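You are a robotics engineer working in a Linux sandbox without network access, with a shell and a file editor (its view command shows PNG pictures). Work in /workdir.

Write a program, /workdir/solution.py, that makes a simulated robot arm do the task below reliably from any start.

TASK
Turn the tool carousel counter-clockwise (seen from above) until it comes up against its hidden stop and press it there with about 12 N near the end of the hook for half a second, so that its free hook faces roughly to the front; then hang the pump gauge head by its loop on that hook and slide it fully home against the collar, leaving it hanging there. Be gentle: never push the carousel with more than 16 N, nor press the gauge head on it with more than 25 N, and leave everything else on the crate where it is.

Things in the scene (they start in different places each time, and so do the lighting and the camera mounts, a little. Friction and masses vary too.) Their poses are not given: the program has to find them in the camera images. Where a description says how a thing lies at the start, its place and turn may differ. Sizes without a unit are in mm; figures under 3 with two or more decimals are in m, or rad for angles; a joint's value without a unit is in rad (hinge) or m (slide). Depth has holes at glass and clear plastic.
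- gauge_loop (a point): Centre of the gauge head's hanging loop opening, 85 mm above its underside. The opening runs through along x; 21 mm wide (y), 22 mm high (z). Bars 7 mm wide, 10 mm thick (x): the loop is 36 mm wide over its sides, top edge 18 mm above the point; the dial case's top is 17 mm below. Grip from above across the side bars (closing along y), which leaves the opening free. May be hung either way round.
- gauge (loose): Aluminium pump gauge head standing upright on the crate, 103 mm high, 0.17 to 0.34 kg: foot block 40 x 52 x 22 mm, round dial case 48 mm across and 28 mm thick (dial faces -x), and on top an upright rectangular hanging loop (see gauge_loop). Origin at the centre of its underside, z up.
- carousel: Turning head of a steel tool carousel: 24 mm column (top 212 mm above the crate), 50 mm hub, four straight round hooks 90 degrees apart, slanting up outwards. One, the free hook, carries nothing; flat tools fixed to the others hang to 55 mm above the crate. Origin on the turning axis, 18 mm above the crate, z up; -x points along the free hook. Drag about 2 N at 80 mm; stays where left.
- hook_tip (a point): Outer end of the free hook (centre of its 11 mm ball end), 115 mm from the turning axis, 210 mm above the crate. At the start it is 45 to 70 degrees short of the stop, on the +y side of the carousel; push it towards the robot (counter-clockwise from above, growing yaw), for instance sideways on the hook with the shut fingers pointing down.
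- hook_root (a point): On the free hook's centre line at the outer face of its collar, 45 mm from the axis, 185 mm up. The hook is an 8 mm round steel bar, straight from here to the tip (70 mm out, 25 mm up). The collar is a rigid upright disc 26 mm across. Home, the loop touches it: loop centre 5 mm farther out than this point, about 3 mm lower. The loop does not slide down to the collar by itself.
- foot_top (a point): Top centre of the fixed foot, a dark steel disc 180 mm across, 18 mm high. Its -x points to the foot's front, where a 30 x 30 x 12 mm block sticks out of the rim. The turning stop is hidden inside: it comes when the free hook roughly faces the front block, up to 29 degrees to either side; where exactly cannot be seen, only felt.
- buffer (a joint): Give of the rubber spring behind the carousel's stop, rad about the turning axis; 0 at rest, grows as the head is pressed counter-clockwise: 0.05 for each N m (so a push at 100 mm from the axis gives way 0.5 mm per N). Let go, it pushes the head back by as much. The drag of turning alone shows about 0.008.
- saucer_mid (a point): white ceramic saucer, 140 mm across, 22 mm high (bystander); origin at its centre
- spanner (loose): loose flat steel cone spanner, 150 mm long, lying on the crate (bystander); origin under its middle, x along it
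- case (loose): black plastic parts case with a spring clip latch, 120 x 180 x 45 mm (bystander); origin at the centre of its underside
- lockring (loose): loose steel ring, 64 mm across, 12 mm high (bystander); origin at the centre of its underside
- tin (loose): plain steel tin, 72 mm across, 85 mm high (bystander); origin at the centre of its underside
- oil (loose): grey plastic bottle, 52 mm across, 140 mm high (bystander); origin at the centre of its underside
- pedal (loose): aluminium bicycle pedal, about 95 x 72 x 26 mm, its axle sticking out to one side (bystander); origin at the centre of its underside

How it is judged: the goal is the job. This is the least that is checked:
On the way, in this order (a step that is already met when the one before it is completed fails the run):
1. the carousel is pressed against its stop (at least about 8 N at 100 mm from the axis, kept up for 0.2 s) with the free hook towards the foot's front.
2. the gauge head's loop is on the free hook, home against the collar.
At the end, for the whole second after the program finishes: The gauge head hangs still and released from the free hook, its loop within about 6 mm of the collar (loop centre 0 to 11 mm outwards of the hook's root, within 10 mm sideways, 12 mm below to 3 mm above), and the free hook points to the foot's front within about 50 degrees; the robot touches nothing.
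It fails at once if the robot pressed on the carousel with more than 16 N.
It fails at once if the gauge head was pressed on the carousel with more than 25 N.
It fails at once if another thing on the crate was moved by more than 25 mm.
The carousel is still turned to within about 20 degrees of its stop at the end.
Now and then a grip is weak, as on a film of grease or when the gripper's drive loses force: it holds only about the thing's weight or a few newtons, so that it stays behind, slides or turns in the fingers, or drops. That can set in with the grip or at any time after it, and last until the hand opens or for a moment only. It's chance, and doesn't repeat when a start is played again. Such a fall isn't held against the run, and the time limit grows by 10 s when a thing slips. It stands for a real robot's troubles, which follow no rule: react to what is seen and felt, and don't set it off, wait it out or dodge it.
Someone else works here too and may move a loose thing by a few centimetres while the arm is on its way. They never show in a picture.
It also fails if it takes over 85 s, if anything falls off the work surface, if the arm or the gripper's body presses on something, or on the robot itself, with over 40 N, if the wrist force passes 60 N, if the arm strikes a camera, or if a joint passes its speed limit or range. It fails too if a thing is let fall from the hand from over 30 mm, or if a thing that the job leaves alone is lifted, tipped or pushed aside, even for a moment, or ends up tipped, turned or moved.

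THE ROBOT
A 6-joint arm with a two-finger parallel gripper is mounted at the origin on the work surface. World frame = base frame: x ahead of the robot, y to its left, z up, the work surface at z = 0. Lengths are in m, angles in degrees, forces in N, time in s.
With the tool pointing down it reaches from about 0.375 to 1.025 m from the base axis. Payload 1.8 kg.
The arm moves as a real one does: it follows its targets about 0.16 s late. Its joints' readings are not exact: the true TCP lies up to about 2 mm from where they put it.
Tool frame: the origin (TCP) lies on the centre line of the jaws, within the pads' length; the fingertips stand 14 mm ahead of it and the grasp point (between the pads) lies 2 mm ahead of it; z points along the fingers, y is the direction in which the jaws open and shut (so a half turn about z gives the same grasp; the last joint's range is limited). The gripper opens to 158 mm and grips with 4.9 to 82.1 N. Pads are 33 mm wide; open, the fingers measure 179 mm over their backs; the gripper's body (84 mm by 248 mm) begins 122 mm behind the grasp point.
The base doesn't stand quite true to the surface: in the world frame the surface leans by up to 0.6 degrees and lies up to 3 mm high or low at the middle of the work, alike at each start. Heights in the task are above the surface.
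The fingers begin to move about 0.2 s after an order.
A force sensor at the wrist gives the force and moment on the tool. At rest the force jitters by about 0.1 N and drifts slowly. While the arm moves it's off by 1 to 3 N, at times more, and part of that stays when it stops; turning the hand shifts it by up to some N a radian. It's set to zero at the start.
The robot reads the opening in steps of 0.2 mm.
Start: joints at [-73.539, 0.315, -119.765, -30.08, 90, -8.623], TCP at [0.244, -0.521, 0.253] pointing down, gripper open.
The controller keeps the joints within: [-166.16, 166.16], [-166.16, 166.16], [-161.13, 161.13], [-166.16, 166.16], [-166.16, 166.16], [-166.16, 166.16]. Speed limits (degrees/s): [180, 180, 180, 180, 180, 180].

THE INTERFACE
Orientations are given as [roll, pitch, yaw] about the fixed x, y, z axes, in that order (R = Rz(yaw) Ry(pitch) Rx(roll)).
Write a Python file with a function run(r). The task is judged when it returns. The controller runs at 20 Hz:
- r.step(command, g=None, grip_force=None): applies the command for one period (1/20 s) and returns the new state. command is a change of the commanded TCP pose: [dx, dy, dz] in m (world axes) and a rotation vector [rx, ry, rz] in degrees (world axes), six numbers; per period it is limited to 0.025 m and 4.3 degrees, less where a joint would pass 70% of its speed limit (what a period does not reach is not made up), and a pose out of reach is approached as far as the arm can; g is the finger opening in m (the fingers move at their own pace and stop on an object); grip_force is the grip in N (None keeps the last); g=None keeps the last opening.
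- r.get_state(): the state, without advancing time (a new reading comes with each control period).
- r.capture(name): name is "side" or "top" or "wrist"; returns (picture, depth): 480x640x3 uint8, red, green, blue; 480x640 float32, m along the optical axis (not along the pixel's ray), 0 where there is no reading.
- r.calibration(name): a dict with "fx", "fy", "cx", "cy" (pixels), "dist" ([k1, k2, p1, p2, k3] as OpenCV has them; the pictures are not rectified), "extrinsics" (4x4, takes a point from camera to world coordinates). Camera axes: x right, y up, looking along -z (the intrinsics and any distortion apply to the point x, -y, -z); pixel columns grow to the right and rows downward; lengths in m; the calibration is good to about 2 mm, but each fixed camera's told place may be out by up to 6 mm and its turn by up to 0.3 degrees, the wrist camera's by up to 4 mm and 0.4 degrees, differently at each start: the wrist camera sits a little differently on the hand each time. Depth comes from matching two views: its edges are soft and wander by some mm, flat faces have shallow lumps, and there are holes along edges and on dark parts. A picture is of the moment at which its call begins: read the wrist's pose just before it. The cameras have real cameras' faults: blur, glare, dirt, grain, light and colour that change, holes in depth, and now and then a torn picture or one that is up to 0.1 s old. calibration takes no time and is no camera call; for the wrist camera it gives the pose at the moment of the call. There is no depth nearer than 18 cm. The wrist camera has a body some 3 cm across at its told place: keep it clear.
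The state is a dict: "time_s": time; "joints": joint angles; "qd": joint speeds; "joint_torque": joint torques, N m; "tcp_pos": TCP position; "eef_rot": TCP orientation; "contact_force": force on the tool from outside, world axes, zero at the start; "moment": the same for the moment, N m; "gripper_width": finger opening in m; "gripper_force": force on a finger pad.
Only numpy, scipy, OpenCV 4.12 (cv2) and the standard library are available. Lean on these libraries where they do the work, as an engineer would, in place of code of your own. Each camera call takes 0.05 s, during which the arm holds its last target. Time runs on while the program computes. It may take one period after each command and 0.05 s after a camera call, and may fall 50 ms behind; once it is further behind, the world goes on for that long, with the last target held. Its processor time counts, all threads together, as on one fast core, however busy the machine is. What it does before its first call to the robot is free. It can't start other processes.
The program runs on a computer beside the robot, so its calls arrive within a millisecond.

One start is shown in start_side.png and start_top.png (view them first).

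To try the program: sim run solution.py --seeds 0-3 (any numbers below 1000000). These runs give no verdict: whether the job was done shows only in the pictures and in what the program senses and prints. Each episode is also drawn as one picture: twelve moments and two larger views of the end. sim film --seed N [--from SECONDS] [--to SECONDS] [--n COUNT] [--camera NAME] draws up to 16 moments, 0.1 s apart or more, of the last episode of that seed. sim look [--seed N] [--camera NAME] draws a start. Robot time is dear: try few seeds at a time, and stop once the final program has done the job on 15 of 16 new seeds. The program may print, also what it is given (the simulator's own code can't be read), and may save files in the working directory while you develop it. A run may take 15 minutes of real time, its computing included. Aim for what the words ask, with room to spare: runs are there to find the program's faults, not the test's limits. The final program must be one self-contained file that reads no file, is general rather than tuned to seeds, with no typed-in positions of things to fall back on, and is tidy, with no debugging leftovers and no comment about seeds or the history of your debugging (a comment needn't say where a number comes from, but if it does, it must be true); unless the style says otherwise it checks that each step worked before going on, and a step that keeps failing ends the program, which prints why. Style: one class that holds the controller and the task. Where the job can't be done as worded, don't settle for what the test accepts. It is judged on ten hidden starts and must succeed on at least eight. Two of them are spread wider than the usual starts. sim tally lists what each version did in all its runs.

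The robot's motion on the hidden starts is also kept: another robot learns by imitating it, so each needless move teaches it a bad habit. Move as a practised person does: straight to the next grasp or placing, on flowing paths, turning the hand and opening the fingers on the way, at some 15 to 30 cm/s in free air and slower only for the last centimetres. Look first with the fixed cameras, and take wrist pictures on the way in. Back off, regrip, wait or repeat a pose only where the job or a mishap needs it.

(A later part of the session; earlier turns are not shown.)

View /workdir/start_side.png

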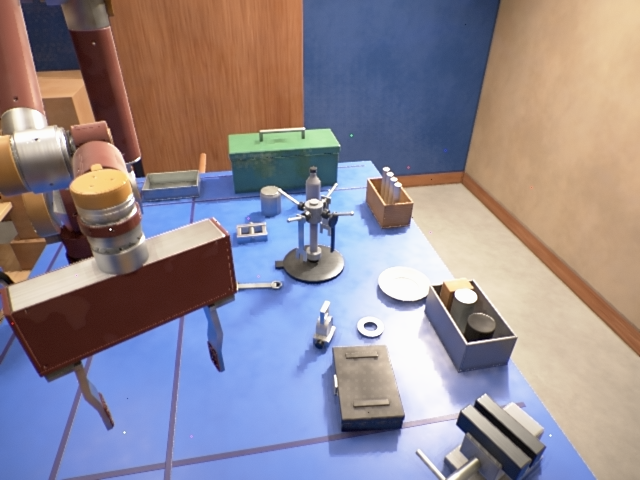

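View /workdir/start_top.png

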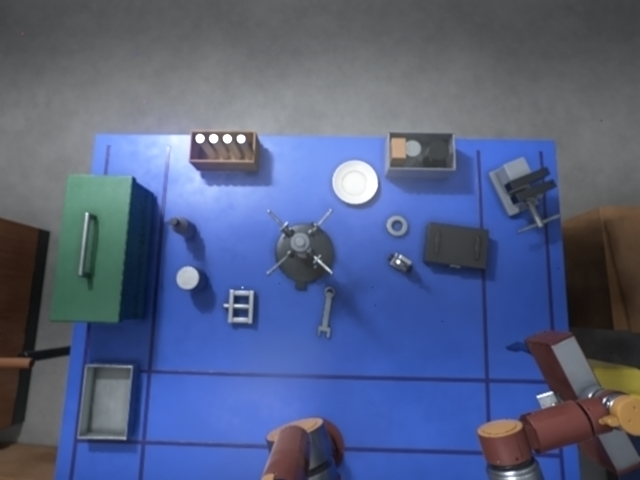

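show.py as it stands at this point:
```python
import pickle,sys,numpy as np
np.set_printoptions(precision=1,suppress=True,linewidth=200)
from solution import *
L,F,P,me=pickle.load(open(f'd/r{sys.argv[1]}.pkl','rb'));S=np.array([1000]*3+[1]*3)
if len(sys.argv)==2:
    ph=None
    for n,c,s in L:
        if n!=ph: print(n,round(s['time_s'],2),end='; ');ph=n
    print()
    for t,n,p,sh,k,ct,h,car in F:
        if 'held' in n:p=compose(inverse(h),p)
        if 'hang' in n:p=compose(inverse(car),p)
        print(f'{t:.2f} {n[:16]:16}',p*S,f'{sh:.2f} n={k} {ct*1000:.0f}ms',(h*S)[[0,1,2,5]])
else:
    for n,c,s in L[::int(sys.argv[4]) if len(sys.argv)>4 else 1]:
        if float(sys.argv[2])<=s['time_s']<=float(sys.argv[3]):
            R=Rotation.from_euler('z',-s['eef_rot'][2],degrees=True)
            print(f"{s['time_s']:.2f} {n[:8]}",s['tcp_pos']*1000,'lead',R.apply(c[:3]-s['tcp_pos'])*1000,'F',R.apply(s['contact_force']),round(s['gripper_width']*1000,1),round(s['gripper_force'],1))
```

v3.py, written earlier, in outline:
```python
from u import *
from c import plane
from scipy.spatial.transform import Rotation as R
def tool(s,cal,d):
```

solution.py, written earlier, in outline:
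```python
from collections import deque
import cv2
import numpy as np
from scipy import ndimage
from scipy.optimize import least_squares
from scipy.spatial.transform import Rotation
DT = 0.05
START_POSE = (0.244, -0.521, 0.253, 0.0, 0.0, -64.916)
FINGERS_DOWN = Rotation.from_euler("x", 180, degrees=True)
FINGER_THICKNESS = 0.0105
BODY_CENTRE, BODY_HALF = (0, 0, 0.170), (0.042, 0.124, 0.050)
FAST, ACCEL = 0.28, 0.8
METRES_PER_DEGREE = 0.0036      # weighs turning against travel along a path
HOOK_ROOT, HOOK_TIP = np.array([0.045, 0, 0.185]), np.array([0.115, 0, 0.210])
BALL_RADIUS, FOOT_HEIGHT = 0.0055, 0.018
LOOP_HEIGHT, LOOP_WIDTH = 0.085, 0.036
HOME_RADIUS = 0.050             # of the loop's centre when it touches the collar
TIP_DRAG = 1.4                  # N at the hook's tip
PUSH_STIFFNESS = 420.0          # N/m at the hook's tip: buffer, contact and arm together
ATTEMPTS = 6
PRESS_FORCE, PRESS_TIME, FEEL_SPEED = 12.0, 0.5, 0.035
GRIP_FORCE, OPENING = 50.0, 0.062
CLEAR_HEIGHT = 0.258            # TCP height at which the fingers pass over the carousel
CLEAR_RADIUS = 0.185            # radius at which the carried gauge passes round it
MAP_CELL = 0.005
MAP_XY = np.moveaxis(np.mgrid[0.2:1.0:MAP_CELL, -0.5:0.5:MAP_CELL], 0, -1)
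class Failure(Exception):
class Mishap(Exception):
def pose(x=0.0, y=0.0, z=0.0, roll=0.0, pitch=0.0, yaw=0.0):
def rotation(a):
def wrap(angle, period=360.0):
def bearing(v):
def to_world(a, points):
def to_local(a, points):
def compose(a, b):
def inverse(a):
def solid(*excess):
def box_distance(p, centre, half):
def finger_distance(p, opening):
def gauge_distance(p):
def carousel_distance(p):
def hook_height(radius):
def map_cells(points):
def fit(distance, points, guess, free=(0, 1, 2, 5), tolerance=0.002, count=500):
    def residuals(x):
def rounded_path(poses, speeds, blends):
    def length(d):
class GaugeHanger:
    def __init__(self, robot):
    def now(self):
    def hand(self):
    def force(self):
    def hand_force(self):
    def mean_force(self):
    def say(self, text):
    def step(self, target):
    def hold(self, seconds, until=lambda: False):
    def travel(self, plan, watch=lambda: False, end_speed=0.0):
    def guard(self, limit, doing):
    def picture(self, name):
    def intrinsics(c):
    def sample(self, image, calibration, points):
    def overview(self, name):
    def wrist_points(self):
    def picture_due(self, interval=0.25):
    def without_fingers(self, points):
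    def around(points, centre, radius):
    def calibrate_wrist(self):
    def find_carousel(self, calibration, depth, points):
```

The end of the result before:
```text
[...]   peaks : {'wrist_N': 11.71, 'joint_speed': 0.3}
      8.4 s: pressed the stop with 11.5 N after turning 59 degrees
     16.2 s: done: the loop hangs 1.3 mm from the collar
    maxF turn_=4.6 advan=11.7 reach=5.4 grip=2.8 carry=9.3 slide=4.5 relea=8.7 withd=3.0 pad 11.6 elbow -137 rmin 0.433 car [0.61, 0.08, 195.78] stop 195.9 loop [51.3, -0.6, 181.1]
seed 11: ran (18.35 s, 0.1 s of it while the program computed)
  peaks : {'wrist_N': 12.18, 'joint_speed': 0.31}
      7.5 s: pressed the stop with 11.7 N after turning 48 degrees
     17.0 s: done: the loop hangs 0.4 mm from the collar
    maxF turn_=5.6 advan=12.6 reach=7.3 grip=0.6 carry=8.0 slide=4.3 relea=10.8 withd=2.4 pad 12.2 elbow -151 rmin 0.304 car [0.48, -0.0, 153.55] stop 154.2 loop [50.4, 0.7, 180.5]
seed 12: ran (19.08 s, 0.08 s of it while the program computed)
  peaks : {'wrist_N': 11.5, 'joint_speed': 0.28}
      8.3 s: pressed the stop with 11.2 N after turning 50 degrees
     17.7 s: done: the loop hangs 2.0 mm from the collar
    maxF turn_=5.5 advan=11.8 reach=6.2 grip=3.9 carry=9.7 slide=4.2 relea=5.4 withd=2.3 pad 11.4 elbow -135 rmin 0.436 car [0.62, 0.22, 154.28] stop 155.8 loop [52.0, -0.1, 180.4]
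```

```bash
cd /workdir; python3 show.py 1 | grep -v carousel.*ms; python3 show.py 1 10.9 12.6; python3 show.py 1 17.5 19.4; python3 show.py 9 | tail -6;  python3 show.py 12 | tail -6
```

```bash
cd /workdir; sim film --seed 1 --from 18 --to 20.7 --n 12 --camera wrist
```

```text
turn_carousel 0.24; advance 4.79; reach_for_gauge 8.84; grip 11.34; carry_to_hook 11.79; recover 12.19; release 12.29; recover 12.74; regrasp 13.14; grip 13.79; carry_to_hook 14.24; slide_home 16.49; release 18.29; withdraw 18.59; 
0.00 calibrate_wrist  [-2.1  2.5  1.   0.   0.   0. ] 0.84 n=2491 9ms [ 243.2 -518.5  248.2  -64.9]
10.44 track_standing_g [ 458.4 -124.9   87.1    0.     0.    49.3] 0.96 n=921 8ms [467.4 -86.1 210.2  55.2]
10.69 track_standing_g [ 457.5 -124.6   87.3    0.     0.    48.9] 0.96 n=1593 8ms [ 460.6 -116.8  169.5   58.4]
10.94 track_standing_g [ 457.6 -124.5   87.4    0.     0.    48.8] 0.96 n=2190 8ms [ 461.8 -124.3  123.8   55.2]
11.19 track_standing_g [ 457.6 -124.1   87.5    0.     0.    49.5] 0.95 n=2646 21ms [ 461.9 -124.6   99.2   51.4]
11.79 track_held_gauge [ 0.1 -0.  -2.3  0.1  0.1 -0.3] 0.95 n=2542 8ms [ 458.2 -124.7   89.8   49.1]
12.09 track_held_gauge [  0.8  -0.  -13.1   0.    0.1   0.3] 0.95 n=2380 16ms [ 452.2 -122.5  100.8   49. ]
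12.84 track_standing_g [ 453.9 -123.3   87.3    0.     0.    49.2] 0.95 n=2125 8ms [ 457.  -124.4  128.7   49. ]
13.04 track_standing_g [ 453.9 -123.1   87.2    0.     0.    48.8] 0.96 n=2115 8ms [ 457.2 -124.5  129.    49. ]
14.24 track_held_gauge [-0.  -0.  -1.9  0.1  0.3  0.3] 0.94 n=2502 4ms [ 454.4 -123.    89.5   49. ]
14.54 track_held_gauge [-0.   0.  -2.1  0.   0.2  0.5] 0.96 n=2533 4ms [ 447.6 -119.8   99.9   49. ]
14.84 track_held_gauge [ 0.   0.  -2.1 -0.   0.4  0. ] 0.94 n=2531 4ms [ 451.  -120.3  147.2   48.1]
15.14 track_held_gauge [-0.1 -0.  -2.   0.   0.2  0.1] 0.94 n=2518 4ms [459.4 -85.1 168.9  41.9]
15.44 track_held_gauge [-0.2 -0.  -2.1  0.   0.2  0.8] 0.95 n=2518 8ms [474.  -29.3 183.5  32.3]
15.74 track_held_gauge [ 0.   0.  -2.1 -0.   0.2  0.8] 0.96 n=2529 8ms [496.5  49.8 204.3  19.2]
16.04 track_held_gauge [ 0.1  0.  -2.1  0.   0.4  0.9] 0.95 n=2511 4ms [516.5 127.8 210.1   6.4]
16.34 track_held_gauge [-0.1 -0.  -2.  -0.   0.   0.5] 0.95 n=2394 8ms [541.2 163.5 209.9   0.4]
16.64 track_held_gauge [-0.1 -0.  -2.   0.   0.1  0.6] 0.85 n=2021 8ms [563.4 168.9 212.3  -0. ]
16.94 track_held_gauge [-0.2 -0.  -2.   0.   0.1  0.8] 0.82 n=2145 4ms [579.4 171.  212.    0.1]
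17.24 track_held_gauge [-0.2  0.  -2.1 -0.  -0.   0.3] 0.78 n=2218 8ms [595.9 173.2 203.6   0.4]
17.54 track_held_gauge [-0.2 -0.  -2.  -0.  -0.1  0.5] 0.74 n=1997 8ms [621.3 171.2 195.6   0.2]
19.24 find_hanging_gau [  54.7   -1.2  180.    -3.4    5.4 -180.2] 0.81 n=885 19ms [653.2 170.7 255.7   0.1]
19.29 find_hanging_gau [  53.    -0.8  180.2   -2.8    3.2 -179.6] 0.84 n=918 12ms [652.7 170.7 257.7   0.1]
19.34 find_hanging_gau [  49.    -1.7  181.4   -3.3    4.3 -179.7] 0.87 n=954 8ms [651.9 170.5 258.    0.1]
10.94 reach_fo [ 461.8 -124.3  123.8] lead [ -2.5   3.  -18.6] F [0.2 0.4 0.9] 61.9 0.0
11.04 reach_fo [ 460.3 -123.2  110.4] lead [-2.6  1.  -9.4] F [-0.9  1.3 -0.3] 61.9 0.0
11.09 reach_fo [ 461.3 -124.   107.4] lead [ -2.7   2.4 -14.9] F [-1.7  1.1  1.2] 61.9 0.0
11.14 reach_fo [ 463.  -124.   103.9] lead [ -3.7   3.8 -14.4] F [ 2.4 -0.1  0.5] 61.9 0.0
11.19 reach_fo [ 461.9 -124.6   99.2] lead [-2.6  3.3 -9.9] F [-0.6  0.8  0.1] 61.9 0.0
11.29 reach_fo [ 460.1 -123.7   93.5] lead [-2.3  1.3 -4.3] F [ 0.8  1.4 -0.4] 61.9 0.0
11.34 grip [ 459.8 -124.1   92.5] lead [-1.8  1.4 -3.2] F [ 0.9  1.  -0.1] 61.9 0.0
11.39 grip [ 459.7 -124.1   91.9] lead [-1.7  1.4 -2.6] F [ 0.8  0.2 -0.4] 61.9 0.0
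11.44 grip [ 459.3 -124.4   91.3] lead [-1.3  1.2 -2. ] F [-0.   0.2 -0.2] 61.9 0.0
11.49 grip [ 458.9 -124.4   90.8] lead [-0.9  0.9 -1.5] F [ 0.4  0.4 -0.3] 61.9 0.0
11.54 grip [ 458.5 -124.4   90.3] lead [-0.7  0.6 -1. ] F [0.  0.7 0.2] 55.5 0.0
11.59 grip [ 458.2 -124.5   90. ] lead [-0.4  0.5 -0.7] F [ 0.2  1.  -0. ] 43.5 0.0
11.64 grip [ 458.1 -124.5   89.8] lead [-0.3  0.4 -0.5] F [0.2 1.7 2.6] 35.6 50.0
11.69 grip [ 458.1 -124.6   89.8] lead [-0.3  0.4 -0.5] F [0.4 2.1 3. ] 35.6 50.0
11.74 grip [ 458.2 -124.6   89.8] lead [-0.3  0.5 -0.5] F [0.6 1.6 3.4] 35.6 50.0
11.79 carry_to [ 458.2 -124.7   89.8] lead [-0.3  0.6 -0.5] F [0.6 1.9 3.9] 35.6 50.0
11.89 carry_to [ 457.8 -124.8   89.4] lead [0.1 0.4 1.9] F [ 0.7  0.5 -0.1] 36.0 8.0
11.94 carry_to [ 457.2 -124.6   89.6] lead [ 0.3 -0.2  9.7] F [ 1.6 -1.9 -1.5] 36.0 7.4
11.99 carry_to [ 454.4 -123.9   91.2] lead [ 1.6 -2.8 14.2] F [-0.9 -1.5 -2.3] 36.0 7.3
12.04 carry_to [ 452.6 -122.2   94.7] lead [ 1.5 -5.3 18.6] F [ 1.9  1.2 -2.8] 36.0 7.3
12.09 carry_to [ 452.2 -122.5  100.8] lead [ 2.  -5.4 20.7] F [ 1.   0.3 -3.8] 36.0 7.3
12.19 recover [ 454.1 -122.9  116.2] lead [ 1.  -3.7 13.4] F [0.6 3.  1.9] 35.4 7.1
12.24 recover [ 455.7 -123.9  122.1] lead [ 0.8 -1.8  7.6] F [0.8 0.4 2.9] 15.8 0.0
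12.29 release [ 455.9 -124.1  124.7] lead [ 0.8 -1.5  4.9] F [ 0.4 -0.2  1.4] 5.5 0.0
12.34 release [ 455.3 -123.6  125.4] lead [ 0.8 -2.3  4.2] F [ 0.8  0.2 -0.1] 2.0 0.0
12.39 release [ 454.8 -123.6  125.7] lead [ 1.1 -2.7  3.9] F [ 0.2  0.4 -0.4] 0.7 0.0
12.44 release [ 455.1 -123.6  126.2] lead [ 1.  -2.5  3.5] F [ 0.4  0.4 -0.1] 0.5 0.0
12.49 release [ 455.5 -123.8  126.8] lead [ 0.8 -2.   2.8] F [0.4 0.9 0.4] 7.0 0.0
12.54 release [ 455.9 -124.2  127.3] lead [ 0.8 -1.5  2.3] F [0.3 0.7 0.3] 19.0 0.0
12.59 release [ 456.2 -124.2  127.6] lead [ 0.6 -1.2  2. ] F [ 1.1  0.7 -0. ] 32.9 0.0
17.54 slide_ho [621.3 171.2 195.6] lead [ 8.9 -0.9 -2.4] F [ 0.4  1.2 -2.5] 35.6 50.0
17.64 slide_ho [628.7 170.9 192.4] lead [ 4.4 -0.6 -0.3] F [ 0.2  0.7 -3.2] 35.6 50.0
17.69 slide_ho [631.4 170.5 191.2] lead [ 9.5 -0.2 -2.3] F [-1.4  0.4 -2.4] 35.6 50.0
17.74 slide_ho [635.5 171.1 190.1] lead [ 6.1 -0.8 -1.5] F [ 0.7  3.1 -2.4] 35.6 50.0
17.79 slide_ho [638.5 170.5 188.9] lead [ 3.5 -0.1 -0.6] F [ 1.3  0.2 -3.1] 35.6 50.0
17.84 slide_ho [640.1 170.  187.9] lead [2.4 0.4 0. ] F [ 0.7  0.3 -2.7] 35.6 50.0
17.89 slide_ho [641.1 170.3 187.3] lead [2.  0.1 0.2] F [ 0.8  1.  -2.4] 35.6 50.0
17.94 slide_ho [641.7 170.6 187. ] lead [ 1.7 -0.2  0.5] F [ 0.5  1.  -2.8] 35.6 50.0
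17.99 slide_ho [642.5 170.5 186.9] lead [ 2.4 -0.1  0.3] F [-0.2  0.4 -2.7] 35.6 50.0
18.04 slide_ho [643.5 170.5 186.9] lead [ 2.3 -0.2  0.1] F [ 0.1  0.7 -2.7] 35.6 50.0
18.09 slide_ho [644.5 170.8 186.8] lead [ 2.4 -0.5 -0. ] F [ 0.2  0.1 -2.4] 35.6 50.0
18.14 slide_ho [645.5 171.  186.6] lead [ 2.5 -0.7  0. ] F [-0.9  0.6 -2.3] 35.6 50.0
18.19 slide_ho [646.3 171.  186.2] lead [ 2.7 -0.7  0.2] F [-1.7  0.7 -1.7] 35.6 50.0
18.24 slide_ho [647.3 170.9 185.9] lead [ 2.8 -0.5  0.3] F [-4.1  0.5  1.4] 35.6 50.0
18.29 release [648.7 171.  186.2] lead [ 2.4 -0.6 -0.2] F [-4.8  0.5  1.4] 35.6 50.0
18.34 release [649.9 171.1 186.5] lead [ 1.2 -0.7 -0.5] F [-5.8  0.6  3.8] 35.6 50.0
18.39 release [650.6 171.1 186.6] lead [ 0.5 -0.7 -0.6] F [-6.9  0.   4.6] 35.6 50.0
18.44 release [650.9 171.1 186.7] lead [ 0.2 -0.7 -0.7] F [-7.8  0.3  5.5] 35.6 50.0
18.49 release [652.  170.9 187. ] lead [-0.9 -0.5 -1. ] F [-0.3  0.9 -0.4] 42.1 0.0
18.54 release [652.5 170.2 187.2] lead [-1.4  0.1 -1.2] F [-0.5 -0.9  0.5] 53.3 0.0
18.59 withdraw [652.5 170.6 187.1] lead [-1.4 -0.2 -1.1] F [ 0.1  1.  -0.1] 59.1 0.0
18.64 withdraw [652.2 170.8 186.9] lead [-1.1 -0.4  1.1] F [-0.   0.8 -0.2] 61.0 0.0
18.69 withdraw [652.4 170.5 187. ] lead [-1.3 -0.1  5. ] F [-0.1 -0.1 -0.4] 61.6 0.0
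18.74 withdraw [652.5 170.5 187.7] lead [-1.3 -0.1 10.3] F [ 0.6  0.3 -0.5] 61.9 0.0
18.79 withdraw [651.  170.2 189.8] lead [ 0.2  0.2 16.2] F [-0.8  1.  -1.6] 61.9 0.0
18.84 withdraw [650.2 170.3 195.1] lead [ 1.   0.1 19.3] F [-0.7  1.4 -1.9] 61.9 0.0
18.89 withdraw [650.9 170.5 203.5] lead [ 0.2 -0.1 19.1] F [-1.1  0.1  0.9] 61.9 0.0
18.94 withdraw [652.3 170.5 212.9] lead [-1.2 -0.2 17.7] F [0.3 0.  0.5] 61.9 0.0
18.99 withdraw [652.9 170.5 221.7] lead [-1.7 -0.2 17.9] F [-0.5  1.2 -0.5] 61.9 0.0
19.04 withdraw [652.7 170.6 229.8] lead [-1.6 -0.2 17.3] F [-1.2  0.1 -0.2] 61.9 0.0
19.09 withdraw [652.8 170.7 237.9] lead [-1.6 -0.3 15.2] F [-0.4  0.3 -0.5] 61.9 0.0
19.14 withdraw [653.2 170.7 245.4] lead [-2.1 -0.3 12. ] F [-0.2 -1.2 -0.3] 61.9 0.0
19.19 withdraw [653.4 170.7 251.5] lead [-2.3 -0.3  8.2] F [-0.3 -0.4  0.8] 61.9 0.0
19.24 withdraw [653.2 170.7 255.7] lead [-2.1 -0.3  4. ] F [1.2 0.4 1.2] 61.9 0.0
16.53 track_carousel   [560.4  82.2   2.6   0.    0.  207.2] 0.80 n=5315 8ms [524.6  63.  257.   27.1]
16.53 find_hanging_gau [  51.9    1.   180.3    0.6    4.  -179.2] 0.81 n=948 12ms [524.6  63.  257.   27.1]
16.58 track_carousel   [560.6  82.6   2.6   0.    0.  207.2] 0.77 n=5426 10ms [523.9  63.1 258.6  27.1]
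16.58 find_hanging_gau [  52.4    1.2  180.2    1.     1.7 -179.6] 0.81 n=969 16ms [523.9  63.1 258.6  27.1]
16.63 track_carousel   [560.4  82.4   2.7   0.    0.  207.4] 0.81 n=5256 12ms [522.9  63.  258.7  27.1]
16.63 find_hanging_gau [  48.5    0.9  181.2    0.3    3.7 -180.4] 0.81 n=983 12ms [522.9  63.  258.7  27.1]
17.63 track_carousel   [618.  223.2   1.7   0.    0.  154.3] 0.80 n=5347 12ms [582.  241.3 256.6 -25.8]
17.63 find_hanging_gau [  52.5   -0.2  180.3   -1.2    4.6 -180.6] 0.82 n=894 12ms [582.  241.3 256.6 -25.8]
17.68 track_carousel   [618.  223.4   1.6   0.    0.  154.3] 0.80 n=5320 8ms [581.3 241.2 258.  -25.8]
17.68 find_hanging_gau [  52.3   -0.6  180.3   -1.5    1.9 -180.6] 0.83 n=971 12ms [581.3 241.2 258.  -25.8]
17.73 track_carousel   [618.  223.1   1.7   0.    0.  154.2] 0.82 n=5250 12ms [580.4 241.  258.1 -25.8]
17.73 find_hanging_gau [  49.3   -0.7  181.3   -1.3    3.2 -180.5] 0.86 n=985 14ms [580.4 241.  258.1 -25.8]
```

```text
picture: /workdir/pics/part_0_1.png
```

View /workdir/pics/part_0_1.png

```bash
cd /workdir; cat > rp.py <<'E'
import pickle,numpy as np,cv2
from solution import *
class Fake:
    def __init__(s,seed,idx): s.p=[pickle.load(open(f'd/p{seed}/{i}.pkl','rb')) for i in idx];s.i=0
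    def get_state(s): return s.p[min(s.i,len(s.p)-1)][1]
    def calibration(s,n): return s.p[s.i][2]
    def capture(s,n): s.i+=1;return s.p[s.i-1][3:]
def load(seed,idx):
    L,F,n,me=pickle.load(open(f'd/r{seed}.pkl','rb'));m=GaugeHanger(Fake(seed,[i%n for i in idx]));m.mount_error=me;m.carousel=F[-1][7];m.command=L[-1][1];return m
E
python3 - <<'E'
from rp import *
from v3 import sc
rows=[]
for seed in (1,9,12):
    m=load(seed,[-2]);p=to_local(m.carousel,m.wrist_points())*1000-[50,0,182];p=p[(p[:,0]>-30)&(p[:,0]<40)&(abs(p[:,1])<42)&(p[:,2]>-90)&(p[:,2]<30)]
    rows.append(np.hstack([sc(p[:,0],-p[:,2],p[:,1],(-30,40,-30,90)),sc(p[:,1],-p[:,2],p[:,0],(-45,45,-30,90)),sc(p[:,1],p[:,0],p[:,2],(-45,45,-60,60)),cv2.resize(m.r.p[0][3][180:276,275:371,::-1],None,fx=5,fy=5)]))
cv2.imwrite('d/f.png',np.vstack(rows))
E
```

View /workdir/d/f.png

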